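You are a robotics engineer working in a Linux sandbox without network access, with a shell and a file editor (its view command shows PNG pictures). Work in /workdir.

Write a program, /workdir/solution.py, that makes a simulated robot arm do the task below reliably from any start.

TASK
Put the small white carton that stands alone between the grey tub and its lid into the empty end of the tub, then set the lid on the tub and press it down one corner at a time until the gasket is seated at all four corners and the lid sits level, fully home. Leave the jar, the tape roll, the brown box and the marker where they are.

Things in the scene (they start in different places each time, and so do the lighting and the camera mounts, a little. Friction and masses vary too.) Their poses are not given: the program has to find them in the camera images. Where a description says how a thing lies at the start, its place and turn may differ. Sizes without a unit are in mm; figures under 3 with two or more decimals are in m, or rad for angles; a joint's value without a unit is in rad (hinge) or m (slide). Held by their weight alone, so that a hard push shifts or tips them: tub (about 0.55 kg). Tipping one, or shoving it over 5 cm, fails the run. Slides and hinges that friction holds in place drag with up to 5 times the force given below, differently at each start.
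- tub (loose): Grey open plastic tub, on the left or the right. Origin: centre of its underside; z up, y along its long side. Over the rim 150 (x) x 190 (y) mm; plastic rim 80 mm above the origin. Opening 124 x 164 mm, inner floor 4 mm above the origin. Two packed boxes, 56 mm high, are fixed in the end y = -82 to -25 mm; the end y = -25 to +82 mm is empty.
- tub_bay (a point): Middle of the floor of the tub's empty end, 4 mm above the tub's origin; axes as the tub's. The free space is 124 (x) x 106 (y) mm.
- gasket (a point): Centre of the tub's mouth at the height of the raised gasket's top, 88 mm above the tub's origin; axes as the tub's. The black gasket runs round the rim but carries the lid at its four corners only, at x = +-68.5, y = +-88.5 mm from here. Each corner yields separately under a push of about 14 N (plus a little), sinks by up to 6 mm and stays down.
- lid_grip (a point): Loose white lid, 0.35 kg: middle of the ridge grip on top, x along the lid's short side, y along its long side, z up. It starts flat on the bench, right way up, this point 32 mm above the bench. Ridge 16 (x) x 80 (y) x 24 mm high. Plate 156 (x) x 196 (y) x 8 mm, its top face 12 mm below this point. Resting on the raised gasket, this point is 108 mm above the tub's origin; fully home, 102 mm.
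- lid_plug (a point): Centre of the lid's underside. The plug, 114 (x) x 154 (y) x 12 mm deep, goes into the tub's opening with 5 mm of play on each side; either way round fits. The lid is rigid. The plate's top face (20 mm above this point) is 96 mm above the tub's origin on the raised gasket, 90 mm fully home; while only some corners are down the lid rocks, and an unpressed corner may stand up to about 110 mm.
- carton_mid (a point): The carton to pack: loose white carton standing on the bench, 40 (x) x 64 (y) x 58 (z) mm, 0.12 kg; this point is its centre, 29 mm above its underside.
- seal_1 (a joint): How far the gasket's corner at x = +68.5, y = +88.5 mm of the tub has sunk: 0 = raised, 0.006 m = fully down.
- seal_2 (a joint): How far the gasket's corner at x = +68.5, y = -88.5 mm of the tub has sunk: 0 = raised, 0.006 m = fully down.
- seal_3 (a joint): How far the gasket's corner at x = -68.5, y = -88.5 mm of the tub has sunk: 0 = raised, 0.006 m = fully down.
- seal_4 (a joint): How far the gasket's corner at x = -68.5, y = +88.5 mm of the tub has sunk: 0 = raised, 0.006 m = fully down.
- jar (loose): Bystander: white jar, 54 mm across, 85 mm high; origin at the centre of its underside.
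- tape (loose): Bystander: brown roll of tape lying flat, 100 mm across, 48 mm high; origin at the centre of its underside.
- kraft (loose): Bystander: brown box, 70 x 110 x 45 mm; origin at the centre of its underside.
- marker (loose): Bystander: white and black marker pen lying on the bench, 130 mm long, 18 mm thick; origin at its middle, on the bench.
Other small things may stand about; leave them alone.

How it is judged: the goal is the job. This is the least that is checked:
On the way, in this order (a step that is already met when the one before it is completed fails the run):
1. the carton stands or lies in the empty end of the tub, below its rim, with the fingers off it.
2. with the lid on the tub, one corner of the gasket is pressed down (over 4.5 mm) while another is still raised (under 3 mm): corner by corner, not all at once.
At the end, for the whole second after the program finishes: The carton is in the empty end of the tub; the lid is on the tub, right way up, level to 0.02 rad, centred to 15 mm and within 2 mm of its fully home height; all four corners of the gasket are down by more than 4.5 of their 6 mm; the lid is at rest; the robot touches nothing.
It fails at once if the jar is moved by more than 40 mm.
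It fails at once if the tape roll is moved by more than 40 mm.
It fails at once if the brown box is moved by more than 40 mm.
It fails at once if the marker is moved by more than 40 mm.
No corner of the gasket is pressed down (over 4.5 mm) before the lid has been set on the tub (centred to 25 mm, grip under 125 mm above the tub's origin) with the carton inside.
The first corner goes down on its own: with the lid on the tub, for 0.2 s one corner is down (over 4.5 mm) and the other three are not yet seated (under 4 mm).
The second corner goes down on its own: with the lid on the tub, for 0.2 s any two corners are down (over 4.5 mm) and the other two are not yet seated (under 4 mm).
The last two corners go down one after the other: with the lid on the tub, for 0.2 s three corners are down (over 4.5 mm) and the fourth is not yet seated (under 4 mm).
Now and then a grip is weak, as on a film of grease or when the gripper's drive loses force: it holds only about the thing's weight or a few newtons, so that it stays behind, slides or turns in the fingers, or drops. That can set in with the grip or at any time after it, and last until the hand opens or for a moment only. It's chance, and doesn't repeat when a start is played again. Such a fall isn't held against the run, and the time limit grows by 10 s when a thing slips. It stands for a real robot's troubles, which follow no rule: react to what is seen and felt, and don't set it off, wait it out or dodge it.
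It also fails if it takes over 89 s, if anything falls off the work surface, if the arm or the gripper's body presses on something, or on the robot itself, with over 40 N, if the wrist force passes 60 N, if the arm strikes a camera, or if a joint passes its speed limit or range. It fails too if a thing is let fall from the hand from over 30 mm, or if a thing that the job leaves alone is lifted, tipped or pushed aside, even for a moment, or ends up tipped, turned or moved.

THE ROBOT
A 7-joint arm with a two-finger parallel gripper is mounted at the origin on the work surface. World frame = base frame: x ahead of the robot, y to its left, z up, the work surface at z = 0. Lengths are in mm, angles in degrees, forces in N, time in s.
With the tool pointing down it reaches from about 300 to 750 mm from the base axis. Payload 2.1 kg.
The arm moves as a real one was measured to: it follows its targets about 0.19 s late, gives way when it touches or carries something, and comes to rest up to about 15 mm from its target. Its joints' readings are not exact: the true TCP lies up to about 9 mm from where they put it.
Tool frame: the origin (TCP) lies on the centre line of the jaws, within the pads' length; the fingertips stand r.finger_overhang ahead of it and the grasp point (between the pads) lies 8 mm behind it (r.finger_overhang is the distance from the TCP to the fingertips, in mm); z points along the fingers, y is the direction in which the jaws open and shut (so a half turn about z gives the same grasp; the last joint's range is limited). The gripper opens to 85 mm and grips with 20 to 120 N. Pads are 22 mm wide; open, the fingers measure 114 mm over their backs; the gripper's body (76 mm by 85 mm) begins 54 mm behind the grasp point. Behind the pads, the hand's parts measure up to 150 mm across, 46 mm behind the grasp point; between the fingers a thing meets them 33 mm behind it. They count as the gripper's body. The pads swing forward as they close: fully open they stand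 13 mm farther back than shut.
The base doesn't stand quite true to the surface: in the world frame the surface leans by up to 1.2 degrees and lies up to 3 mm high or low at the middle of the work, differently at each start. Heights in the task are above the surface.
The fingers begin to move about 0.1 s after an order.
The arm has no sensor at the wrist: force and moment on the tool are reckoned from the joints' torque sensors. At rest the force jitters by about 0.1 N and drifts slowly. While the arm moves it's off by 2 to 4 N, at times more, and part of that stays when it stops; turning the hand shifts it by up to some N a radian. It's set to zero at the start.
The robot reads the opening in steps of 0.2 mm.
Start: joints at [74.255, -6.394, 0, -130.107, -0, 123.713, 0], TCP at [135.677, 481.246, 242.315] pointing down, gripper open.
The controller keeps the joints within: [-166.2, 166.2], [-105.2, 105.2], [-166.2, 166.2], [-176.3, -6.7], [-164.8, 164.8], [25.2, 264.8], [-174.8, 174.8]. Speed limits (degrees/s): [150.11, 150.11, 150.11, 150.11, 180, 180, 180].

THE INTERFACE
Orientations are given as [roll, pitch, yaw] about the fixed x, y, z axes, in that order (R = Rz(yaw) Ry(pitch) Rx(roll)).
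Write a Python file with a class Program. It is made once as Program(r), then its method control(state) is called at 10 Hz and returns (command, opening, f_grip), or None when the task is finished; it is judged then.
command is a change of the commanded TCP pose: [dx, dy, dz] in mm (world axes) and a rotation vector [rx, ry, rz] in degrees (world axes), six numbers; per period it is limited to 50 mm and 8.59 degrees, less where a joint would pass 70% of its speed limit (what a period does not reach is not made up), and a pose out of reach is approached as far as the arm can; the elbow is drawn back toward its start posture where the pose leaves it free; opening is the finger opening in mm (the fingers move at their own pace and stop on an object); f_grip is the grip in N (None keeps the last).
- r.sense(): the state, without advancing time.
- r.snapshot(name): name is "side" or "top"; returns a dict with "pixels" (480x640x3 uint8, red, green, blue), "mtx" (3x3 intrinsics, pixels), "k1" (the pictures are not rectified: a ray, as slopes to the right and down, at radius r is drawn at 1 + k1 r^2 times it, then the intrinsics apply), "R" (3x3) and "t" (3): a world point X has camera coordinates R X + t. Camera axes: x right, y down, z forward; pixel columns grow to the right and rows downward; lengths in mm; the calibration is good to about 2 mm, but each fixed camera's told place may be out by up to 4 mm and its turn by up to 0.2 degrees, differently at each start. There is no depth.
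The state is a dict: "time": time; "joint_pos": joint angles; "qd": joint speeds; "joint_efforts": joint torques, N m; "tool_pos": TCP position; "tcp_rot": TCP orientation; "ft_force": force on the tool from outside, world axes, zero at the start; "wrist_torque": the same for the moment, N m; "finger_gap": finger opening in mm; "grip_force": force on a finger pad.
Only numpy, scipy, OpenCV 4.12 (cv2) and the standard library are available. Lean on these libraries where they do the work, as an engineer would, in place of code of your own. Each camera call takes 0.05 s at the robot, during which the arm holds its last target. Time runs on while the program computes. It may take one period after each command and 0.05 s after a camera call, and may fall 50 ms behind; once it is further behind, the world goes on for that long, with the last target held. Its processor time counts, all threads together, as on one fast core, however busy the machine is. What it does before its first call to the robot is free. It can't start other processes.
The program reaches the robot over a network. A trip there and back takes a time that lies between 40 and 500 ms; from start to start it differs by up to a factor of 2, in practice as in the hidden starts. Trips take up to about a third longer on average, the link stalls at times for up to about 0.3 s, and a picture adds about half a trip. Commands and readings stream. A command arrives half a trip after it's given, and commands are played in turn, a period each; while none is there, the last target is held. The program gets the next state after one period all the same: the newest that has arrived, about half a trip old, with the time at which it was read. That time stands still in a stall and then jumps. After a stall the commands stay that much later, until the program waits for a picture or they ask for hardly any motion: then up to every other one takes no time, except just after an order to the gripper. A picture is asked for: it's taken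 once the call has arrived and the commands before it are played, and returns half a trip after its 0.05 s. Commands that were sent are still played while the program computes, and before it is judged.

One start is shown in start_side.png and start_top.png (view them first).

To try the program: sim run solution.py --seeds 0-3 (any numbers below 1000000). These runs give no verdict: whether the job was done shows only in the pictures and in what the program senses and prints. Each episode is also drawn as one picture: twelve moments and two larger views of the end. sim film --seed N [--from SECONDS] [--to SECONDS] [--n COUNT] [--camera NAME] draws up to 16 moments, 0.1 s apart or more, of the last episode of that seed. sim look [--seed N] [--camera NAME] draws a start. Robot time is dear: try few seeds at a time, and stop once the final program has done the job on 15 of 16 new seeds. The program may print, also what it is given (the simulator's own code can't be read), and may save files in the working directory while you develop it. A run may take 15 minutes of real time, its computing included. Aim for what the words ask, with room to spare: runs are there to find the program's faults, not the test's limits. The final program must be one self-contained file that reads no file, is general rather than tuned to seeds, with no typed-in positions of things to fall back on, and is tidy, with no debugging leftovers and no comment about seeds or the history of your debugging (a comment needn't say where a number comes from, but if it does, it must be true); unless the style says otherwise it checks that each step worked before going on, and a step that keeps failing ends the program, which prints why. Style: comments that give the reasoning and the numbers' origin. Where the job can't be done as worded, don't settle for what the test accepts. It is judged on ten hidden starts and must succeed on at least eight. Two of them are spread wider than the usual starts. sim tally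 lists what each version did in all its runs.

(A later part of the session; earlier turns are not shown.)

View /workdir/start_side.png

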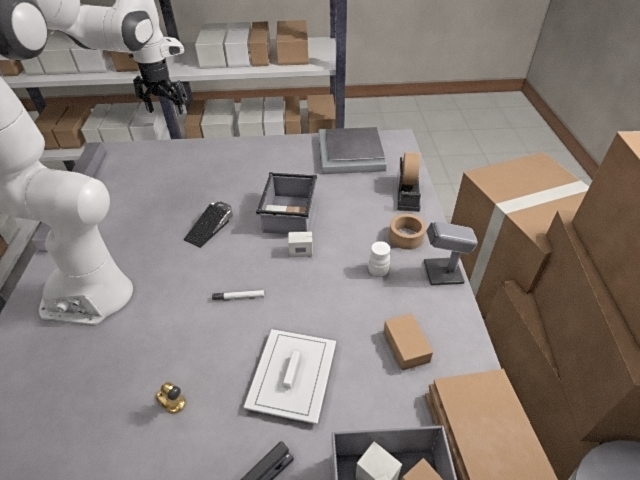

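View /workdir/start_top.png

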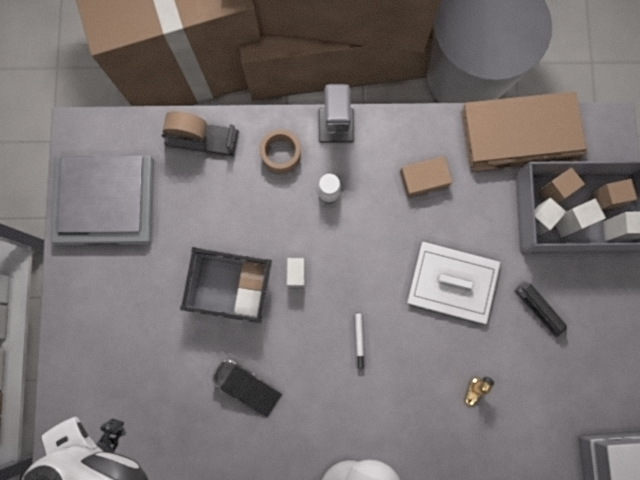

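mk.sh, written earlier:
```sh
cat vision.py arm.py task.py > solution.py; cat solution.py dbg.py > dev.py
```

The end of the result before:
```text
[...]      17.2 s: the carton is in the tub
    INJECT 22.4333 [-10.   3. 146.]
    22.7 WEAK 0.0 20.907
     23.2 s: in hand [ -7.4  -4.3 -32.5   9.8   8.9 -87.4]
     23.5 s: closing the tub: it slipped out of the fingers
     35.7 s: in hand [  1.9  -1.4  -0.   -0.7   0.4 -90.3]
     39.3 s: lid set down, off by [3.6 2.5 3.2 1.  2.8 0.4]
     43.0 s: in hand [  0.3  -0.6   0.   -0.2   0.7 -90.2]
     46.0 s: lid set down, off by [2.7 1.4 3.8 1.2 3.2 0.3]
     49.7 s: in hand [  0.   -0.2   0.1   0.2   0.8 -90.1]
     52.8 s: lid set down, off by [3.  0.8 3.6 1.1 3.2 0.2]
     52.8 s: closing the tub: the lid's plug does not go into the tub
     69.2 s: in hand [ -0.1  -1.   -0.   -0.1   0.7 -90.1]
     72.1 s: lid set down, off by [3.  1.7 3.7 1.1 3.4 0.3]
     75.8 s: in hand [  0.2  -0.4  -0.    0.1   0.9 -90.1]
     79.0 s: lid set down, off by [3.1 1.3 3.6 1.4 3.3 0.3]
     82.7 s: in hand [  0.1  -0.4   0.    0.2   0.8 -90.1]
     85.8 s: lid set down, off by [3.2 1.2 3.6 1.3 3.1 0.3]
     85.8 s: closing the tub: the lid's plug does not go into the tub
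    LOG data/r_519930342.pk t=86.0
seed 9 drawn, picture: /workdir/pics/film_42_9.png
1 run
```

```bash
cd /workdir && cat task.py && cat arm.py && cat mk.sh inj.py dbg.py log.py show.py
```

```bash
cd /workdir && cat vision.py
```

```text


class Program:
    TRIES = 4
    CLEAR = GASKET_TOP + 35     # height at which things pass over the gasket; a loaded arm sags by up to 15 mm
    # Pressing this far inside the gasket's corner (68.5, 88.5) puts 3/4 of the force on it and 1/8 on each
    # neighbour, and stays inside the corner despite the hand's error, so that neither lid nor tub tips.
    PRESS_AT = (50.0, 67.0)
    CORNERS = ((1, 1), (1, -1), (-1, -1), (-1, 1))

    def __init__(self, r):
        self.r = r
        self.arm = self.park = None
        self.fix = {"top": np.zeros(6), "side": np.zeros(6)}
        self.bench = self.tub = self.lid = None
        self.grasp = None       # hand pose on the carton's top face, the width to grip, the carton's height
        self.origin = None      # hand pose at which the thing in the hand was gripped
        self.seated = set()     # corners that were felt to go down
        self.pressed = False    # whether any corner has been pushed on
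        self.jammed = False     # a corner would not go down, so the plug has to be resting on the rim
        self.job = self.run()

    def control(self, state):
        if self.arm is None:
            self.arm = Arm(self.r.finger_overhang, state)
            self.park = self.arm.goal  # at its start the arm hides nothing from either camera
        self.arm.state = state
        return next(self.job, None)

    def say(self, text):
        print(f"{self.arm.state['time']:5.1f} s: {text}")

    def look(self, name):
        view = View(self.r.snapshot(name), self.fix[name])
        self.arm.state = self.r.sense()
        return view

    def run(self):
        try:
            yield from self.attempt("finding the things", self.survey_scene)
            yield from self.attempt("packing the carton", self.pack_carton)
            yield from self.attempt("closing the tub", self.close_tub)
            self.say("done")
        except Setback as why:
            self.say(f"giving up: {why}")

    def attempt(self, name, step):
        """Run a step; after a setback get out of the cameras' way and have it start from fresh pictures."""
        for count in range(self.TRIES):
            try:
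                return (yield from step(again=count > 0))
            except Setback as why:
                self.say(f"{name}: {why}")
            yield from self.withdraw()
        raise Setback(f"{name} failed {self.TRIES} times")

    def withdraw(self):
        arm = self.arm
        if arm.held:
            try:  # never let go in the air: take it back to where it was picked up
                yield from arm.travel(raised(self.origin, 40), self.CLEAR + 50)
                yield from arm.rest()
                yield from arm.touch(self.origin)
                yield from arm.open(opening_for(arm.held))
            except Setback as why:
                self.say(f"putting it back: {why}")
        elif arm.state["grip_force"] > 5 and arm.state["finger_gap"] > 5:
            yield from arm.open(opening_for(arm.state["finger_gap"]))
        if np.linalg.norm(arm.goal[:3] - self.park[:3]) > 30:
            yield from arm.rise(max(arm.goal[2], self.CLEAR + 30))
            yield from arm.move(arm.facing(np.append(self.park[:5], arm.goal[5])))
        yield from arm.rest(speed=100)

    def survey_scene(self, again):
        views = top, side = self.look("top"), self.look("side")
        tub = find_tub(top)
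        lid, = search(top, np.zeros(3), np.multiply(LID_HALF, 2), LID_ON_BENCH, BRIGHT, 4)
        found = find_carton(views, np.zeros(3), tub, lid, fallen=False)
        if found is None:
            raise Setback("no carton in sight")
        bodies = [(TUB_OUTLINE, 0, tub), (LID_OUTLINE, LID_ON_BENCH, lid), (carton_outline(CARTON), CARTON[2], found[0])]
        self.bench, (self.tub, self.lid, carton) = survey(views, bodies)
        for name, outline, pose in ("tub", TUB_OUTLINE, self.tub), ("lid", LID_OUTLINE, self.lid):
            if top.match(outline, pose, 1).support(top, pose) < 0.6:
                raise Setback(f"no {name} in sight")
        self.fix = {"top": top.fix, "side": side.fix}
        self.grasp = *plan_grasp(top, carton, CARTON, self.tub, self.lid), CARTON[2]
        yield from self.arm.step()

    def track_tub(self, top):
        """The tub slides easily, so measure it anew whenever its gasket is in plain view."""
        pose, (support,) = refine([top], TUB_OUTLINE, self.tub, (15, 15, 0.01, 0.01, 0.01, 4), 8)
        if support > 0.75:
            self.tub = pose

    def pack_carton(self, again):
        arm = self.arm
        if again:
            views = self.look("top"), self.look("side")
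            self.track_tub(views[0])
            if carton_in_bay(views[0], self.bench, self.tub):
                return
            found = find_carton(views, self.bench, self.tub, self.lid, fallen=True)
            if found is None:
                raise Setback("no carton in sight")
            self.grasp = *plan_grasp(views[0], *found, self.tub, self.lid), found[1][2]
        below = yield from self.pick_carton()
        yield from self.place_carton(below)
        # Over the lid the arm is on the far side of the bench and leaves the tub in view of the top camera.
        yield from self.reach_for_lid()
        top = self.look("top")
        self.track_tub(top)
        if not carton_in_bay(top, self.bench, self.tub):
            raise Setback("the carton is not to be seen in the tub's empty end")
        self.say("the carton is in the tub")

    def pick_carton(self):
        """Returns how far the carton hangs below the tip."""
        arm = self.arm
        face, width, height = self.grasp
        face = arm.facing(face)
        # The grip has to be shallow, for the knuckles to stay above the gasket, so the top's height is felt first.
        arm.opening = 0.0
        yield from arm.travel(raised(face, 45), self.CLEAR)
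        yield from arm.rest(speed=100)
        if not (yield from arm.touch(face)) or abs(local(face, arm.tip)[2]) > 15:
            raise Setback("the carton's top is not where it was seen")
        arm.learn(place(face, local(face, arm.tip) * (1, 1, 0)))
        # With its height known, one camera tells where the tip is, and so the arm's error against the cameras.
        yield from arm.rest()
        tip = find_tip(self.look("side"), arm.pose)
        if tip is not None and np.linalg.norm(tip - arm.tip) < 12:
            arm.learn(tip)
        yield from arm.move(raised(face, 14))
        yield from arm.rest(speed=100)
        yield from arm.open(opening_for(width))
        overlap = 19 if width < 50 else 16  # wider apart, the knuckles come nearer to the gasket
        self.origin = raised(face, -overlap - tip_recess(width))
        if (yield from arm.lower(self.origin, 0)) or local(self.origin, arm.tip)[2] > 6:
            raise Setback("a finger met something beside the carton")
        below = height + local(face, arm.tip)[2]
        yield from arm.grasp(width)
        return below

    def place_carton(self, below):
        arm = self.arm
        # The jaws open along the tub's x, where the free space is widest.
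        spot = arm.facing(np.array([*place(self.tub, (0, BAY_Y, TUB_FLOOR + below)), *self.tub[3:5], self.tub[5] + 90]))
        yield from arm.travel(raised(spot, self.CLEAR - TUB_FLOOR), 0)
        yield from arm.rest(speed=100)
        touched = yield from arm.touch(spot)
        # A carton that slid or turned in the fingers lands up to 25 mm early; on the boxes it would be 52 mm.
        if not touched or local(spot, arm.tip)[2] > 28:
            raise Setback("the carton did not reach the tub's floor")
        yield from arm.open(arm.held + 12)

    def reach_for_lid(self):
        self.origin = self.arm.facing(self.lid + (0, 0, 0, 0, 0, 90))
        yield from self.arm.rise(max(self.arm.goal[2], self.CLEAR + 10))
        self.arm.opening = 46.0
        yield from self.arm.travel(raised(self.origin, 60), self.CLEAR + 10)
        yield from self.arm.rest(speed=100)

    def lid_error(self, lid, height):
        """The lid's pose relative to its place on the tub: x, y, z in the tub's axes, the two leans, the yaw."""
        return np.array([*local(raised(self.tub, height), lid[:3]), *(lid - self.tub)[3:5], wrap(lid[5] - self.tub[5])])

    def plug_is_in(self, lid):
        """Within the play (5 mm, and 1 mm for the cameras) and no higher than the raised gasket; on the rim it would stand 4 mm higher.
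        Once corners are down, the presses may have shifted tub and lid together, and the height has to tell."""
        error = self.lid_error(lid, LID_RAISED)
        play = 15 if self.pressed and error[2] < -1.5 else 6
        return abs(error[:2]).max() < play and -10 < error[2] < 3 and np.linalg.norm(error[3:]) < 4

    def close_tub(self, again):
        if again:
            views = self.look("top"), self.look("side")
            self.track_tub(views[0])
            lid = find_lid(views, self.bench)
            if lid is None:
                raise Setback("no lid in sight")
            self.lid = lid
        if self.jammed or not self.plug_is_in(self.lid):
            if np.linalg.norm(self.arm.goal[:2] - self.lid[:2]) > 60:
                yield from self.reach_for_lid()
            yield from self.pick_lid()
            yield from self.place_lid(tub_moved=again)
            self.jammed = False
        for corner in self.CORNERS:
            if corner not in self.seated:
                yield from self.press(corner)
        yield from self.check_home()

    def pick_lid(self):
        """The fingers go down onto the plate before they shut: the deepest grip, at a known height on the lid."""
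        arm = self.arm
        plate = raised(self.origin, -tip_recess(arm.opening))
        if not (yield from arm.touch(plate)) or local(plate, arm.tip)[2] > 14:
            raise Setback("the fingers did not reach the lid's plate")
        yield from arm.grasp(RIDGE_WIDTH)

    def lid_in_hand(self):
        """The held lid's pose, from the side camera, as the arm hides it from the top one.

        One camera tells the height to about 2 mm only, from the outline's size. So the height of the tip is
        used as well, unless the two disagree because the lid has slid down in the fingers."""
        side, hand = self.look("side"), self.arm.pose
        expected = hand - (0, 0, 0, 0, 0, 90)
        near_half = LID_OUTLINE[LID_OUTLINE.points @ local(expected, side.centre) > 0]  # the hand hides the rest
        for pitch in 0, 10, -10, 20, -20:  # a weak grip lets it swing about the line between the pads
            lid = raised(expected, -abs(pitch) / 2) + np.array([0, 0, 0, *rotation(expected[5])[:2, 0] * pitch, 0])
            for reach in 9, 3, 3:
                lid, _ = refine([side], LID_OUTLINE, lid, (20, 20, 15, 5, 5, 4), reach)
            if side.match(near_half, lid, 1).support(side, lid) > 0.8:
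                break
        else:
            raise Setback("the lid is not to be seen in the hand")
        if abs(lid[2] - expected[2]) < 4:
            lid, _ = refine([side], LID_OUTLINE, np.array([*lid[:2], expected[2], *lid[3:]]), (20, 20, 1.5, 3, 3, 4), 3)
        return lid

    def place_lid(self, tub_moved):
        arm = self.arm
        carry = max(arm.goal[2] + 40, self.tub[2] + self.CLEAR + LID_ON_BENCH + 10)
        for _ in range(3):
            yield from arm.rise(carry)
            if tub_moved:  # 2 N will slide it, so any brush with the lid does; step aside for the top camera
                aside = self.tub[1] - 300 * np.sign(self.tub[1])
                yield from arm.move(arm.facing(np.array([self.tub[0], aside, *arm.goal[2:]])))
                yield from arm.rest(speed=100)
                self.track_tub(self.look("top"))
            seat = raised(self.tub, LID_RAISED)
            yield from arm.move(arm.facing(np.array([*seat[:2], carry, *arm.goal[3:5], seat[5] + 90])))
            target = yield from self.aim_lid(seat)
            touched = yield from arm.touch(target, gate=15)  # the plug enters the gasket 12 mm above the seat
            yield from arm.rest()
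            self.lid = self.lid_in_hand()
            self.say(f"lid set down, off by {self.lid_error(self.lid, LID_RAISED).round(1)}")
            if touched and self.plug_is_in(self.lid):
                yield from arm.open(40)
                return
            tub_moved = True
        raise Setback("the lid's plug does not go into the tub")

    def aim_lid(self, seat):
        """Move over the tub so that the lid, however it sits in the fingers, is level and in line with its seat.
        Returns the hand's pose that seats it."""
        arm = self.arm
        for _ in range(3):
            yield from arm.rest()
            lid = self.lid_in_hand()
            self.say(f"in hand {(lid - arm.pose).round(1)}")
            # The ridge is centred between the jaws, which shows the arm's error in that direction.
            jaws = rotation(lid[5], lid[3:5])[:, 0]
            arm.learn(arm.tip + jaws * (jaws @ (lid[:3] - arm.tip)))
            change = seat - lid
            change[5] = wrap(change[5])
            level = np.hypot(*change[3:5]) < 4  # a lean this small is the wrist's friction, and gives way on contact
            if level:
                change[3:5] = 0
            target = arm.pose + change
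            yield from arm.move(raised(target, local(target, arm.goal[:3])[2]) if level else
                                np.array([*arm.goal[:3], *target[3:]]))
            if level:
                return target
        raise Setback("the lid keeps swinging in the fingers")

    def press(self, corner):
        """Push one corner with the shut fingers until it has sunk and stands firm."""
        arm = self.arm
        # The gasket's corners are where the tub is, unless the lid has dragged it: take the mean of both.
        xy = np.multiply(corner, self.PRESS_AT) + local(self.tub, self.lid[:3])[:2] / 2
        spot = arm.facing(np.array([*place(self.tub, (*xy, LID_RAISED)), *self.tub[3:5], self.tub[5] + 90]))
        yield from arm.travel(raised(spot, 42), arm.goal[2])  # 42 mm up, the fingers clear the 24 mm ridge
        yield from arm.open(0.0)
        yield from arm.rest(speed=100)
        zero = arm.force
        if not (yield from arm.lower(spot, 40)):
            raise Setback("the lid's corner is not where it was seen")
        first = local(spot, arm.tip)[2]
        if not self.seated and abs(first) < 10:  # with all corners raised the plate's height is known
            arm.learn(place(spot, local(spot, arm.tip) * (1, 1, 0)))
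            first = 0.0
        # A corner yields at about 14 N, that is 19 N here, and the tip then sinks by 4.5 mm or more. 28 N leaves
        # a margin; a stiffer corner gets up to 48 N, which keeps the wrist under its 60 N.
        force, heights, self.pressed = 28.0, [], True
        for _ in range(70):
            yield from arm.push(zero, force + 4)
            heights.append(local(spot, arm.tip)[2])
            if (arm.force - zero)[2] > force - 2 and len(heights) > 3 and heights[-4] - heights[-1] < 0.6:
                if heights[-1] < max(first, 0) - 3.5 and heights[-1] < -2:
                    self.seated.add(corner)
                    break
                if force >= 44:
                    break
                force += 4
        self.say(f"corner {corner}: from {first:.1f} to {heights[-1]:.1f} mm under {(arm.force - zero)[2]:.0f} N")
        yield from arm.move(raised(spot, 42))
        for _ in range(2):
            yield from arm.step()
        if corner not in self.seated:
            self.jammed = True
            raise Setback(f"corner {corner} did not go down")

    def check_home(self):
        """Two cameras give the lid's height to 2 mm and its lean to 0.4 degrees. One raised corner would tilt it by
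        1.5 degrees or more (6 mm over the 224 mm diagonal), two opposite ones would lift it by 6 mm."""
        yield from self.withdraw()
        views = self.look("top"), self.look("side")
        lid, support = refine(views, LID_OUTLINE, raised(self.tub, LID_HOME), (15, 15, 10, 3, 3, 4), 8)
        error = self.lid_error(lid, LID_HOME)
        self.say(f"lid off its home by {error.round(1)}")
        if min(support) < 0.5 or error[2] > 3.5 or np.hypot(*error[3:5]) > np.degrees(0.02):
            self.seated.clear()
            raise Setback("the lid is not fully home")


class Setback(Exception):
    """A step did not work; the text says why."""


class Arm:
    """Motion primitives. Each is a generator that yields one command per period.

    Poses are those of the `tip`, the point between the shut fingertips, in the cameras' frame. The jaws move
    along the pose's y axis."""

    # Pushed against a surface, the arm yields at the shoulder, which drives the tip away from the base and would
    # drag the light tub along. Logged presses balanced with about this much inward travel per mm of push.
    SLANT = 0.5

    def __init__(self, overhang, state):
        self.overhang, self.state = overhang, state
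        # The true tip minus the joints' reading: away from the base (mm), about it (rad) and up (mm). The turn
        # starts at the 0.8 degrees by which the cameras were seen to put this arm to the left of its reading.
        self.offset = np.array([0, np.radians(0.8), 0])
        self.trim = np.zeros(6)     # added to the goal to make up for the joints' friction
        self.opening, self.grip = 85.0, 60.0
        self.held = None            # width of the thing in the hand
        self.sent = np.array(state["tool_pos"], float), self.rot
        self.goal = np.array([*self.tip, 0, 0, state["tcp_rot"][2]])

    @property
    def rot(self):
        return Rotation.from_euler("xyz", self.state["tcp_rot"], degrees=True)

    @property
    def tip(self):
        read = self.state["tool_pos"] + self.rot.apply((0, 0, self.overhang))
        return read + self.offset_axes(read) @ self.offset

    @staticmethod
    def offset_axes(point):
        x, y = point[:2]
        return np.array([[x / np.hypot(x, y), -y, 0], [y / np.hypot(x, y), x, 0], [0, 0, 1]])

    @property
    def pose(self):
        """The tip's measured place and yaw, with the lean that is asked for."""
        return np.array([*self.tip, *self.goal[3:5], self.goal[5] + wrap(self.state["tcp_rot"][2] - self.goal[5])])

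    @property
    def outward(self):
        return np.append(self.goal[:2] / np.hypot(*self.goal[:2]), np.zeros(4))

    @property
    def force(self):
        return np.array(self.state["ft_force"])

    def learn(self, true_tip):
        """Take note of where the tip really is, without moving the arm."""
        change = true_tip - self.tip
        self.offset = self.offset + np.linalg.solve(self.offset_axes(true_tip), change)
        self.goal = self.goal + np.append(change, np.zeros(3))

    def step(self):
        target = self.goal + self.trim
        rot = Rotation.from_matrix(rotation(target[5], target[3:5]) @ np.diag([1, -1, -1]))
        pos = target[:3] - self.offset_axes(target) @ self.offset - rot.apply((0, 0, self.overhang))
        command = np.concatenate([pos - self.sent[0], (rot * self.sent[1].inv()).as_rotvec(degrees=True)])
        self.sent = pos, rot
        yield command, self.opening, self.grip
        if self.held and self.state["finger_gap"] < self.held / 2:
            self.held = None
            raise Setback("it slipped out of the fingers")

    def rest(self, speed=15.0):
        """Wait until the arm has caught up. It starts about 0.3 s after a command, later after a stall."""
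        for period in range(15):
            tip, time = self.tip, self.state["time"]
            yield from self.step()
            slow = np.linalg.norm(self.tip - tip) < speed * (self.state["time"] - time)
            if period >= 2 and slow and np.linalg.norm(self.tip - self.goal[:3]) < 20:
                return

    def move(self, goal, speed=330.0, trim=0.0):
        """Straight line, eased in and out. The peak rates (1.5 times the means given here) keep the joints under
        the 70% of their speed limits at which the controller would cut commands short."""
        start, way, old_trim = self.goal, goal - self.goal, self.trim
        swing = np.degrees(np.arctan2(goal[1], goal[0]) - np.arctan2(start[1], start[0]))
        length = np.linalg.norm(way[:3])
        seconds = max(length / speed, np.sqrt(length / 350), np.linalg.norm(way[3:]) / 52, abs(way[5] - swing) / 70)
        for u in np.linspace(0, 1, int(seconds * 10) + 2)[1:]:
            self.goal = start + (3 * u ** 2 - 2 * u ** 3) * way
            self.trim = old_trim + min(2 * u, 1) * (trim - old_trim)
            yield from self.step()

    def rise(self, z):
        """Straight up. A quick lift bows outward by 10 mm or more, enough to carry a load into its neighbour,
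        so a load goes up slowly and with the bow taken off."""
        goal = np.array([*self.goal[:2], z, *self.goal[3:]])
        yield from self.move(goal, 100.0, -5 * self.outward) if self.held else self.move(goal)

    def travel(self, goal, z):
        """Up to height z, over to the goal, and down to it."""
        z = max(z, goal[2])
        if self.goal[2] < z - 1:
            yield from self.rise(z)
        yield from self.move(np.array([*goal[:2], z, *goal[3:]]))
        if z > goal[2] + 1:
            yield from self.move(goal)

    def facing(self, pose):
        """The pose, or its half turn, whichever is nearer and leaves the last joint 25 degrees of its range."""
        azimuth = np.degrees(np.arctan2(pose[1], pose[0]))
        yaws = [yaw for yaw in wrap(pose[5]) + np.array([-180, 0, 180]) if abs(yaw - azimuth) < 150]
        return np.append(pose[:5], min(yaws, key=lambda yaw: abs(yaw - self.goal[5])))

    def lower(self, target, beyond, gate=None):
        """Go down along the fingers to the target and up to `beyond` mm farther. Returns whether it touched.

        Joint friction makes the descending arm run about 5 mm nearer to the base than asked, which is added
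        beforehand. What remains of the sideways and yaw errors is integrated, less the corrections of the last
        0.5 s that have yet to show. The lean is left alone: correcting it reverses the wrist joint and doubles
        the sideways error. With a `gate` it goes slowly, and passes that height only when well in line."""
        zero, height = self.force[2], local(target, self.goal[:3])[2]
        pending, misses = deque(maxlen=5), deque([np.inf], maxlen=3)
        still, patience = 0, 25
        for period in count():
            if self.force[2] - zero > (4.5 if height < 5 else 6):  # the force is off by 2 to 4 N in fast motion
                return True
            if still == 5:
                return False
            off = local(target, self.tip)
            if period < 3:
                self.trim = self.trim + self.outward * 5 / 3
            elif period > 4 and height > -6:
                error = target - self.pose
                error[:3] = place(target, (0, 0, off[2])) - self.tip
                pending.append((0.5 * (error - sum(pending))).clip(-2, 2))
                self.trim = self.trim + pending[-1]
                misses.append(np.hypot(*off[:2]))
            drop = 6.0 if height > (16 if gate is None else gate + 25) else 2.5 if gate is None else 1.8
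            if gate is not None and off[2] > gate - 2 and height < gate and max(misses) > 1.5 and patience:
                drop, patience = 0.3, patience - 1
            if -16 < height < (0 if self.held else -6):  # about now it touches; sagging under a load, sooner
                self.trim = self.trim - self.SLANT * drop * self.outward
            height = max(height - drop, -beyond)
            still += height == -beyond
            self.goal = raised(target, height)
            yield from self.step()

    def touch(self, target, gate=None):
        """Go down onto a surface expected at the target, and take back most of the travel commanded past it.
        40 mm covers the error in height plus the 15 mm that the soft arm needs to build up the force."""
        touched = yield from self.lower(target, 40, gate)
        self.goal, self.trim = raised(target, local(target, self.tip)[2] - 3), np.zeros(6)
        return touched

    def open(self, opening):
        self.opening, self.held = opening, None
        for _ in range(15):
            yield from self.step()
            if abs(self.state["finger_gap"] - opening) < 5:
                return

    def grasp(self, width):
        """Shut the fingers on a thing of this width; the pads give way by 1 to 2 mm."""
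        self.opening = 0.0
        for _ in range(15):
            gap, time = self.state["finger_gap"], self.state["time"]
            yield from self.step()
            stopped = abs(self.state["finger_gap"] - gap) < 1 and self.state["time"] > time
            if stopped and gap < width + 5:
                break
        if abs(self.state["finger_gap"] - width) > 8:
            raise Setback(f"the fingers shut to {self.state['finger_gap']:.0f} mm instead of {width:.0f} mm")
        self.held = width

    def push(self, zero, force):
        """One period of pushing down toward a force, giving way to any sideways one. The arm yields by about
        1 mm per N, so these gains stay well damped despite the lag."""
        felt = self.force - zero
        down = np.clip(0.25 * (force - felt[2]), -2, 3)
        self.goal = self.goal + np.array([*0.25 * felt[:2], -down, 0, 0, 0]) - self.SLANT * down * self.outward
        yield from self.step()
cat vision.py arm.py task.py > solution.py; cat solution.py dbg.py > dev.py


_D=Program
class Program(_D):
    def control(s,st):
        c=_D.control(s,st); a=s.arm
        if c is not None and a.held and not hasattr(s,'_t0') and (a.held>30)==(WHAT=='c') and a.tip[2]>100 and np.hypot(*(a.tip-s.tub[:3])[:2])<DIST:
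            s._t0=st['time']; print('INJECT',st['time'],(a.tip-s.tub[:3]).round())
        if c is not None and hasattr(s,'_t0') and st['time']<s._t0+0.25: c=(c[0],st['finger_gap']+6,c[2])
        return c


import pickle as _pk, time as _tm
_P=Program
class _R:
    def __init__(s,r,o): s.r=r; s.o=o; s.finger_overhang=r.finger_overhang
    def sense(s): return s.r.sense()
    def snapshot(s,n):
        x=s.r.snapshot(n); a=s.o.arm
        s.o._shots.append(dict(name=n,shot=x,t=a.state['time'],tip=a.tip,rot=a.state['tcp_rot'],offset=a.offset.copy(),fix=s.o.fix[n],gap=a.state['finger_gap'])); return x
class Program(_P):
    def __init__(s,r):
        s._shots=[]; s._log=[]; _P.__init__(s,_R(r,s))
    def pick_carton(s):
        s.say('grasp %s w%d'%(s.grasp[0].round(),s.grasp[1])); b=yield from _P.pick_carton(s); s.say('below %.1f off %s'%(b,(s.arm.offset*(1,57.3,1)).round(2))); return b
    def control(s,st):
        try: c=_P.control(s,st)
        except Exception:
            import traceback; print(traceback.format_exc()); c=None
        a=s.arm
        s._log.append(np.r_[st['time'],a.goal[:3],a.tip,a.trim[:3],np.r_[wrap(st["tcp_rot"][0]),st["tcp_rot"][1],a.pose[5]-a.goal[5]],st['ft_force'],st['finger_gap'],st['grip_force']])
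        if a.held and st['grip_force']<40 and not getattr(s,'_w',0): print('%.1f WEAK'%st['time'],st['grip_force'],st['finger_gap'])
        s._w=a.held and st['grip_force']<40
        if c is None or (st['time']>86 and not hasattr(s,'_d')):
            s._d=1
            f='data/r_%d.pk'%(_tm.time_ns()//1000%10**10); print('LOG',f,'t=%.1f'%st['time'])
            _pk.dump((np.array(s._log),s._shots,getattr(s,'tub',None)),open(f,'wb'))
        return c
import sys,pickle,numpy as np
np.set_printoptions(precision=1,suppress=True,linewidth=200)
L,S,tub=pickle.load(open(sys.argv[1],'rb'))
for l in L:
    if float(sys.argv[2])<=l[0]<=float(sys.argv[3]): print('%.1f'%l[0],l[1:4],l[4:7]-l[1:4],'z%.1f'%l[6],l[7:10],l[10:13],l[13:16],l[16:])
import sys,pickle
from vision import *
rows=[]
for f in sys.argv[1:]:
    L,S,tub=pickle.load(open(f,'rb')); ims=[]
    for s in S[2:]:
        if s['name']!='side': continue
        v=View(s['shot'],s['fix']); u=v.project(s['tip'][None])[0]; c=np.rint(u).astype(int)
        im=cv2.getRectSubPix(s['shot']['pixels'],(95,95),(float(c[0]),float(c[1])))
        im=cv2.resize(im,None,fx=4,fy=4,interpolation=cv2.INTER_CUBIC)[:,:,::-1].copy()
        cv2.circle(im,tuple(np.rint((u-c+47.5)*4).astype(int)),2,(0,0,255),-1); cv2.putText(im,'%.1f'%s['t'],(5,20),0,.6,(0,255,255),2); ims.append(im)
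    while len(ims)%5: ims.append(ims[0]*0)
    rows+=[np.hstack(ims[i:i+5]) for i in range(0,min(len(ims),10),5)]
cv2.imwrite('pics/z.png',np.vstack(rows))
```

```text
from collections import deque
from dataclasses import dataclass, replace
from itertools import count

import cv2
import numpy as np
from scipy.ndimage import binary_dilation, distance_transform_edt
from scipy.optimize import least_squares
from scipy.spatial.transform import Rotation

cv2.setNumThreads(1)  # processor time counts for all threads together, so more threads only add overhead

# Sizes in mm, from the task description unless marked otherwise.
CARTON = (40.0, 64.0, 58.0)
LID_HALF = (78.0, 98.0)
LID_LINE_HALF = (56.0, 86.5)    # dark rectangle printed on the lid, measured in rectified pictures
LID_ON_BENCH = 20.0             # height of the plate's top face: on the bench,
LID_RAISED, LID_HOME = 96.0, 90.0  # on the raised gasket, and fully home
TUB_HALF = (75.0, 95.0)
GASKET_HALF = (73.0, 93.0)      # outer edge of the gasket's strips, measured in rectified pictures
GASKET_TOP = 88.0
TUB_FLOOR = 4.0
BOXES_TOP = 56.0
BAY_Y, BAY_HALF = 28.5, (62.0, 53.5)
RIDGE_WIDTH = 16.0
REACH = (300.0, 750.0)
# Corners of one quarter of the shut fingertips as the side camera sees them, fitted to pictures.
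TIP_SHAPE = ((11, 6.5, 3), (7.5, 12.5, 7), (11, 6.5, 28), (7.5, 13.5, 28))
FINGER_THICKNESS = 14.5         # 114 mm over the backs at an opening of 85 mm

BRIGHT, DARK, LINE = 1, -1, 0   # kinds of outline: brighter inside, darker inside, thin dark line


def rotation(yaw, tilt=(0.0, 0.0)):
    """Turn about z, then lean about the world's x and y; all in degrees."""
    return Rotation.from_euler("zxy", [yaw, *tilt], degrees=True).as_matrix()


def place(pose, points):
    """World places of a body's points. A pose is [x, y, z, lean about x, lean about y, yaw]."""
    return np.asarray(points, float) @ rotation(pose[5], pose[3:5]).T + pose[:3]


def local(pose, points):
    return (np.asarray(points, float) - pose[:3]) @ rotation(pose[5], pose[3:5])


def wrap(angle, period=180.0):
    return (angle + period / 2) % period - period / 2


def resting(bench, x, y, yaw, height=0.0):
    """Pose of a point `height` above the bench. The bench is [z at the middle of the work, two leans]."""
    normal = rotation(0, bench[1:])[:, 2]
    z = bench[0] + height - normal[0] * (x - np.mean(REACH)) - normal[1] * y
    return np.array([x, y, z, bench[1], bench[2], yaw])


def opening_for(width):
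    """Opening that leaves 12 mm on each side for the errors of arm and cameras."""
    return min(width + 24, 85)


def tip_recess(opening):
    """How far the fingertips stand back from their shut place: 13 mm when fully open, little below half."""
    return 13 * (opening / 85) ** 2.6


@dataclass
class Outline:
    """Sample points along a body's visible edges, in the body's frame."""
    points: np.ndarray
    along: np.ndarray
    outward: np.ndarray
    kind: np.ndarray
    skirt: np.ndarray  # depth of the like-coloured face below the edge, seen when it faces the camera

    def __add__(self, other):
        return Outline(*(np.concatenate([a, b]) for a, b in zip(vars(self).values(), vars(other).values())))

    def __getitem__(self, keep):
        return Outline(*(a[keep] for a in vars(self).values()))


def edge(start, end, outward, kind, count, skirt=0.0):
    start, end = np.asarray(start, float), np.asarray(end, float)
    # The last 12% at each end is left out: corners are rounded by the blur.
    points = start + np.linspace(0.12, 0.88, count)[:, None] * (end - start)
    along = (end - start) / np.linalg.norm(end - start)
    return Outline(points, np.tile(along, (count, 1)), np.tile(outward, (count, 1)), np.full(count, kind),
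                   np.full(count, skirt))


def rectangle(half, z, *style):
    a, b = half
    return (edge((a, -b, z), (a, b, z), (1, 0, 0), *style) + edge((-a, -b, z), (-a, b, z), (-1, 0, 0), *style)
            + edge((-a, b, z), (a, b, z), (0, 1, 0), *style) + edge((-a, -b, z), (a, -b, z), (0, -1, 0), *style))


# The lid's frame is on the plate's top face, the carton's on its top face, the tub's at its origin.
LID_OUTLINE = rectangle(LID_LINE_HALF, 0, LINE, 20) + rectangle(LID_HALF, 0, BRIGHT, 8, 8.0)
TUB_OUTLINE = rectangle(GASKET_HALF, GASKET_TOP - 1, DARK, 14, 5.0)


def carton_outline(size):
    return rectangle((size[0] / 2, size[1] / 2), 0, BRIGHT, 6)


class View:
    """One picture with its camera model. `fix` corrects the told mount: a shift (mm) and a turn (degrees)."""

    def __init__(self, shot, fix=np.zeros(6)):
        self.shot, self.fix = shot, fix
        self.rgb = shot["pixels"].astype(np.float32)
        self.grey = cv2.cvtColor(self.rgb, cv2.COLOR_RGB2GRAY)
        self.centre = -shot["R"].T @ shot["t"]

    def project(self, points, fix=None):
        fix = self.fix if fix is None else fix
        turn = cv2.Rodrigues(np.radians(fix[3:]))[0] @ self.shot["R"]
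        rays = (points - self.centre - fix[:3]) @ turn.T
        slopes = rays[..., :2] / rays[..., 2:]
        slopes = slopes * (1 + self.shot["k1"] * (slopes ** 2).sum(-1, keepdims=True))
        return slopes * self.shot["mtx"].diagonal()[:2] + self.shot["mtx"][:2, 2]

    def sample(self, pixels, image=None):
        return cv2.remap(self.grey if image is None else image, pixels.astype(np.float32), None,
                         cv2.INTER_CUBIC, borderMode=cv2.BORDER_REPLICATE)

    def patch(self, pose, xs, ys, z=0.0, image=None):
        """The picture rectified onto a plane of a body; rows follow xs, columns ys."""
        grid = np.stack([*np.meshgrid(xs, ys, indexing="ij"), np.full((len(xs), len(ys)), z)], -1)
        return self.sample(self.project(place(pose, grid)), image)

    def match(self, outline, pose, reach):
        """Find the outline's points in the picture: first one shift of up to `reach` pixels for the whole
        outline, which clutter can hardly imitate, then each point's own edge within 1.5 pixels of that."""
        step = 0.25
        skirted = ((local(pose, self.centre) - outline.points) * outline.outward).sum(1) > 0
        outline = replace(outline, points=outline.points - np.outer(skirted * outline.skirt, (0, 0, 1)))
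        pixel = self.project(place(pose, outline.points))
        along = self.project(place(pose, outline.points + outline.along)) - pixel
        along /= np.linalg.norm(along, axis=1, keepdims=True)
        normal = along[:, ::-1] * [1, -1]
        outward = self.project(place(pose, outline.points + outline.outward)) - pixel
        normal *= np.sign((normal * outward).sum(1, keepdims=True))

        offsets = np.arange(-1.5 * reach - 4, 1.5 * reach + 4 + step, step)
        rays = pixel[:, None] + offsets[:, None] * normal[:, None]
        profile = np.mean([self.sample(rays + k * along[:, None]) for k in (-1.5, -0.5, 0.5, 1.5)], axis=0)
        inner, outer = np.roll(profile, 3, 1), np.roll(profile, -3, 1)
        flanks = np.roll(profile, 6, 1), np.roll(profile, -6, 1)
        is_line = outline.kind[:, None] == LINE
        response = np.where(is_line, np.mean(flanks, 0) - profile, outline.kind[:, None] * (inner - outer))
        # Contrast relative to the local brightness does not depend on the lighting. A line needs both flanks.
        contrast = np.where(is_line, 2 * (np.min(flanks, 0) - profile), response) / ((inner + outer) / 2 + 10)

        axis = np.arange(-reach, reach + 0.1, 0.5)
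        shifts = np.stack(np.meshgrid(axis, axis), -1).reshape(-1, 2)
        rows = np.arange(len(pixel))[:, None]
        index = np.rint((normal @ shifts.T - offsets[0]) / step).astype(int)
        best = np.tanh(contrast.clip(0) / 0.3)[rows, index].sum(0).argmax()
        window = index[:, best, None] + np.arange(-6, 7)
        peak = response[rows, window].argmax(1)
        at = window[rows[:, 0], peak]
        found = (peak > 0) & (peak < 12) & (contrast[rows[:, 0], at] > 0.06)
        # White bodies stay brighter than half their lit level even in shadow; darker edges are the hand's.
        level = np.where(is_line, np.minimum(*flanks), flanks[0])[rows[:, 0], at]
        found &= (outline.kind == DARK) | (level > 0.5 * np.percentile(level, 75))
        # Shading and glare shift the lid's outer edge: good enough for the common shift, not for the fit.
        usable = (outline.kind != BRIGHT) | (outline.skirt == 0)
        found &= usable
        before, top, after = (response[rows[:, 0], at + k] for k in (-1, 0, 1))
        fraction = (after - before) / (2 * np.maximum(2 * top - before - after, 1e-6))
        pixel = pixel + (offsets[at] + step * fraction.clip(-1, 1))[:, None] * normal
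        return Match(outline.points[found], pixel[found], normal[found], usable.sum())


@dataclass
class Match:
    points: np.ndarray
    pixels: np.ndarray
    normals: np.ndarray
    sought: int

    def errors(self, view, pose, fix=None):
        return ((view.project(place(pose, self.points), fix) - self.pixels) * self.normals).sum(1)

    def support(self, view, pose):
        """Share of the outline that was found within a pixel of where the pose puts it."""
        return (abs(self.errors(view, pose)) < 1).sum() / self.sought


def solve(errors, start, prior, sigma):
    """Least squares on pixel errors (0.5 pixel of noise, outliers damped) and a Gaussian prior."""
    def residuals(x):
        e = errors(prior + x * sigma) / 0.5
        return np.concatenate([e / (1 + e ** 2 / 2) ** 0.25, x])
    return prior + sigma * least_squares(residuals, (start - prior) / sigma, method="lm", max_nfev=6 * len(prior) + 6,
                                         x_scale=1.0, ftol=1e-3).x


def refine(views, outline, guess, sigma, reach=6):
    """Fit a pose to the pictures, `sigma` being how far each of its six parts may be from the guess.
    Returns the pose and its support in each picture."""
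    pose = guess
    for r in (reach, 1.5, 1):
        matches = [view.match(outline, pose, r) for view in views]
        pose = solve(lambda p: np.concatenate([m.errors(v, p) for m, v in zip(matches, views)]),
                     pose, guess, np.asarray(sigma, float))
    return pose, [m.support(v, pose) for m, v in zip(matches, views)]


def search(view, bench, size, height, kind, res, allowed=None, count=1):
    """Poses of the `count` best rectangles of this size, `height` above the bench and within the arm's reach."""
    axis = np.arange(-480, 481, res)
    middle = len(axis) // 2
    frame = resting(bench, np.mean(REACH), 0, 0, height)
    # Rows are world x, of which only the arm's reach plus half a tub is needed.
    xs = axis[abs(axis) < 330]
    image = kind * np.log(view.patch(frame, xs, axis).clip(0) + 10)
    x, y = np.meshgrid(frame[0] + xs, axis, indexing="ij")
    # Nothing that has to be handled lies out of reach, or beside or behind the robot's base.
    usable = (np.hypot(x, y) < REACH[1] + 20) & (x > REACH[0]) & (abs(y) < 400)
    if allowed is not None:
        usable &= allowed(np.stack([x, y, np.full_like(x, frame[2])], -1))
    best, best_yaw = np.full(image.shape, -1.0, np.float32), np.zeros(image.shape)
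    # The yaw step moves the rectangle's corners by about one cell.
    for yaw in np.linspace(0, 90, int(np.pi / 4 * max(size) / res / 1.2), endpoint=False):
        warp = cv2.getRotationMatrix2D((float(middle), len(xs) / 2), -yaw, 1)
        warp[1, 2] += middle - len(xs) / 2
        turned = cv2.warpAffine(image, warp, (len(axis), len(axis)), borderMode=cv2.BORDER_REPLICATE)
        # Gradients saturate, so that a whole weak outline beats part of a strong one.
        gx, gy = (cv2.Sobel(turned, -1, *d, scale=0.25).clip(-0.25, 0.25) for d in ((0, 1), (1, 0)))
        for quarter, (sx, sy) in enumerate((size, size[::-1])):
            a, b = round(sx / 2 / res), round(sy / 2 / res)
            ex, ey = cv2.blur(gx, (2 * b - 1, 1)), cv2.blur(gy, (1, 2 * a - 1))
            sides = np.roll(ex, a, 0), -np.roll(ex, -a, 0), np.roll(ey, b, 1), -np.roll(ey, -b, 1)
            score = sum(sides) / 4 + np.minimum(np.minimum(*sides[:2]), np.minimum(*sides[2:]))
            score = cv2.warpAffine(score, warp, image.shape[::-1], flags=cv2.WARP_INVERSE_MAP | cv2.INTER_LINEAR)
            best_yaw[score > best] = wrap(yaw + 90 * quarter)
            np.maximum(best, score, out=best)
    poses = []
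    for _ in range(count):
        i = np.unravel_index(np.where(usable, best, -2).argmax(), best.shape)
        poses.append(resting(bench, x[i], y[i], best_yaw[i], height))
        usable &= np.hypot(x - x[i], y - y[i]) > min(size) * 0.7
    return poses


def survey(views, bodies):
    """Fit the bench, both cameras' mount errors and the bodies on the bench together, so that the two cameras
    agree afterwards. `bodies` is a list of (outline, height, pose). Returns the bench and the poses."""
    matches = []
    for outline, _, pose in bodies:
        own = [refine([view], outline, pose, (15, 15, 0.1, 0.5, 0.5, 4), 8)[0] for view in views]
        matches.append([view.match(outline, p, 1) for view, p in zip(views, own)])

    def unpack(x):
        poses = [resting(x[:3], *xy_yaw, body[1]) for xy_yaw, body in zip(x[15:].reshape(-1, 3), bodies)]
        return x[:3], x[3:15].reshape(2, 6), poses

    def errors(x):
        _, fixes, poses = unpack(x)
        return np.concatenate([m.errors(view, pose, fix) for pose, pair in zip(poses, matches)
                               for m, view, fix in zip(pair, views, fixes)])

    # Spreads are about 60% of the stated limits: bench 3 mm and 1.2 degrees, cameras 4 mm and 0.2 degrees.
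    sigma = np.concatenate([[1.8, 0.6, 0.6], np.tile([2.4] * 3 + [0.12] * 3, 2), np.tile([30, 30, 10], len(bodies))])
    prior = np.concatenate([np.zeros(15)] + [pose[[0, 1, 5]] for _, _, pose in bodies])
    bench, fixes, poses = unpack(solve(errors, prior, prior, sigma))
    for view, fix in zip(views, fixes):
        view.fix = fix
    return bench, poses


def covers(pose, half, points, margin=0.0):
    """Which of the points lie over a body's rectangular footprint."""
    return (abs(local(pose, points)[..., :2]) < np.add(half, margin)).all(-1)


def raised(pose, height):
    return np.concatenate([place(pose, (0, 0, height)), pose[3:]])


def find_tub(top):
    """Rough pose of the tub from its black gasket, with +y toward the empty end."""
    tub = raised(search(top, np.zeros(3), np.multiply(GASKET_HALF, 2), GASKET_TOP, DARK, 4)[0], -GASKET_TOP)
    xs, ys = np.arange(-50, 51, 5), np.arange(35, 71, 5)
    if top.patch(tub, xs, ys, BOXES_TOP).mean() > top.patch(tub, xs, -ys, BOXES_TOP).mean():
        tub[5] += 180  # the packed boxes are much brighter than the grey floor
    return tub


def find_carton(views, bench, tub, lid, fallen):
    """Top face and size of the carton, or None. It starts upright on the bench; once it has fallen it may lie
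    on any face, also on the packed boxes. Both cameras have to agree, which rules out the jar."""
    a, b, c = CARTON
    candidates = []
    for size in ((a, b, c), (c, b, a), (a, c, b)) if fallen else (CARTON,):
        levels = [(0, lambda p: ~covers(tub, TUB_HALF, p, 10) & ~covers(lid, LID_HALF, p, 10), 3)]
        if fallen:
            levels.append((BOXES_TOP, lambda p: covers(tub, TUB_HALF, p), 2))
        for level, allowed, count in levels:
            for guess in search(views[0], bench, size[:2], level + size[2], BRIGHT, 2.5, allowed, count):
                sigma = (15, 15, 4, 3, 3, 5) if fallen else (15, 15, 8, 1, 1, 5)
                pose, support = refine(views, carton_outline(size), guess, sigma, 3 if fallen else 8)
                candidates.append((np.average(support, weights=(2, 1)), pose, size))
    support, pose, size = max(candidates, key=lambda candidate: candidate[0])
    return (pose, size) if support > 0.6 else None


def carton_in_bay(top, bench, tub):
    """Whether a carton-sized face, about as bright as the white packed box, lies within the tub's empty end."""
    bay = np.concatenate([place(tub, (0, BAY_Y, 0)), tub[3:]])
    white = np.percentile(top.patch(tub, np.arange(-55, 56, 5), np.arange(-70, -34, 5), BOXES_TOP), 85)
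    a, b, c = CARTON
    for size in (a, b, c), (c, b, a):
        guess, = search(top, bench, size[:2], TUB_FLOOR + size[2], BRIGHT, 2.5, lambda p: covers(bay, BAY_HALF, p, -15))
        pose, (support,) = refine([top], carton_outline(size), guess, (5, 5, 0.1, 0.1, 0.1, 5), 2)
        face = top.patch(pose, np.arange(-15, 16, 5), np.arange(-25, 26, 5))
        if support > 0.5 and np.percentile(face, 70) > 0.7 * white:
            return True
    return False


def find_lid(views, bench):
    """Pose of a lid that may be anywhere, or None: on the bench, on the tub, or leaning from one to the other."""
    candidates = []
    for height, leans in ((LID_ON_BENCH, [(0, 0)]), (LID_RAISED, [(0, 0)]),
                          (65, [(25, 0), (-25, 0)]), (65, [(0, 30), (0, -30)])):
        size = 2 * np.array(LID_HALF) * np.cos(np.radians(leans[0][::-1]))  # foreshortened by the lean
        flat, = search(views[0], bench, size, height, BRIGHT, 4)
        for lean in leans:
            pose = np.concatenate([flat[:3], rotation(flat[5])[:2, :2] @ lean, flat[5:]])
            for reach in 10, 4:
                pose, support = refine(views, LID_OUTLINE, pose, (20, 20, 20, 8, 8, 5), reach)
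            candidates.append((np.mean(support), pose))
        support, pose = max(candidates, key=lambda candidate: candidate[0])
        if support > 0.85:
            break
    return pose if support > 0.55 else None


def find_tip(view, guess):
    """Place of the shut, dark fingertips at the guess's height, or None. Their silhouette is a convex hull."""
    corners = np.concatenate([np.array(TIP_SHAPE) * (x, y, 1) for x in (1, -1) for y in (1, -1)])
    hull = corners[cv2.convexHull(view.project(place(guess, corners)).astype(np.float32), returnPoints=False)[:, 0]]
    centre, top = corners.mean(0), corners[:, 2].max()
    sides = [edge(a, b, (a + b) / 2 - centre, DARK, int(np.linalg.norm(a - b) / 4) + 1)
             for a, b in zip(hull, np.roll(hull, 1, 0)) if min(a[2], b[2]) < top]
    outline = sum(sides[1:], sides[0])
    pose, (support,) = refine([view], outline, guess, (10, 10, 0.01, 0.01, 0.01, 0.01), 6)
    return pose[:3] if support > 0.8 else None


def plan_grasp(top, carton, size, tub, lid):
    """Hand pose over the carton's top face, and the width gripped, that keep the fingers clearest of the tub
    and of brown or white neighbours. The lid and the marker lie below the fingertips and do not count."""
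    res = 2
    axis = np.arange(-100, 101, res)
    x, y = np.meshgrid(axis, axis, indexing="ij")
    points = place(carton, np.stack([x, y, np.zeros_like(x)], -1))
    grey, rgb = top.patch(carton, axis, axis), top.patch(carton, axis, axis, -10, top.rgb)
    own = covers(carton, (size[0] / 2, size[1] / 2), points, 4)
    white = grey > 0.6 * np.median(grey) + 0.4 * np.median(grey[own])
    white &= ~own & ~covers(lid, LID_HALF, points, 12)
    # An opening 26 mm wide removes the 18 mm marker and the glimpse of the carton's own sides.
    white = cv2.morphologyEx(white.astype(np.uint8), cv2.MORPH_OPEN, cv2.getStructuringElement(cv2.MORPH_ELLIPSE, (13, 13)))
    brown = rgb[..., 0] > 1.3 * rgb[..., 2] + 5
    # The tub and the jar reach up to where the fingers widen into their knuckles, so they count 5 mm larger.
    blocked = brown | covers(tub, TUB_HALF, points, 5) | binary_dilation(white, iterations=3)
    blocked[0, 0] = True  # the distance transform needs one obstacle; this corner is far from any finger
    room = res * (distance_transform_edt(~blocked) - distance_transform_edt(blocked))

    options = []
    for jaw, (across, along) in enumerate(((x, y), (y, x))):
        width = size[jaw]
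        for shift in 0, -8, 8:
            fingers = (abs(across) > width / 2 + 4) & (abs(across) < opening_for(width) / 2 + FINGER_THICKNESS)
            fingers &= abs(along - shift) < 12
            # Room beyond the hand's own error of about 8 mm is no gain; narrow and central grasps are safer.
            score = min(room[fingers].min(), 8) - (width - min(size[:2])) / 6 - abs(shift) / 4
            centre = place(carton, (0, shift, 0) if jaw == 0 else (shift, 0, 0))
            options.append((score, np.concatenate([centre, tub[3:5], [carton[5] + 90 * (1 - jaw)]]), width))
    return max(options, key=lambda option: option[0])[1:]
```

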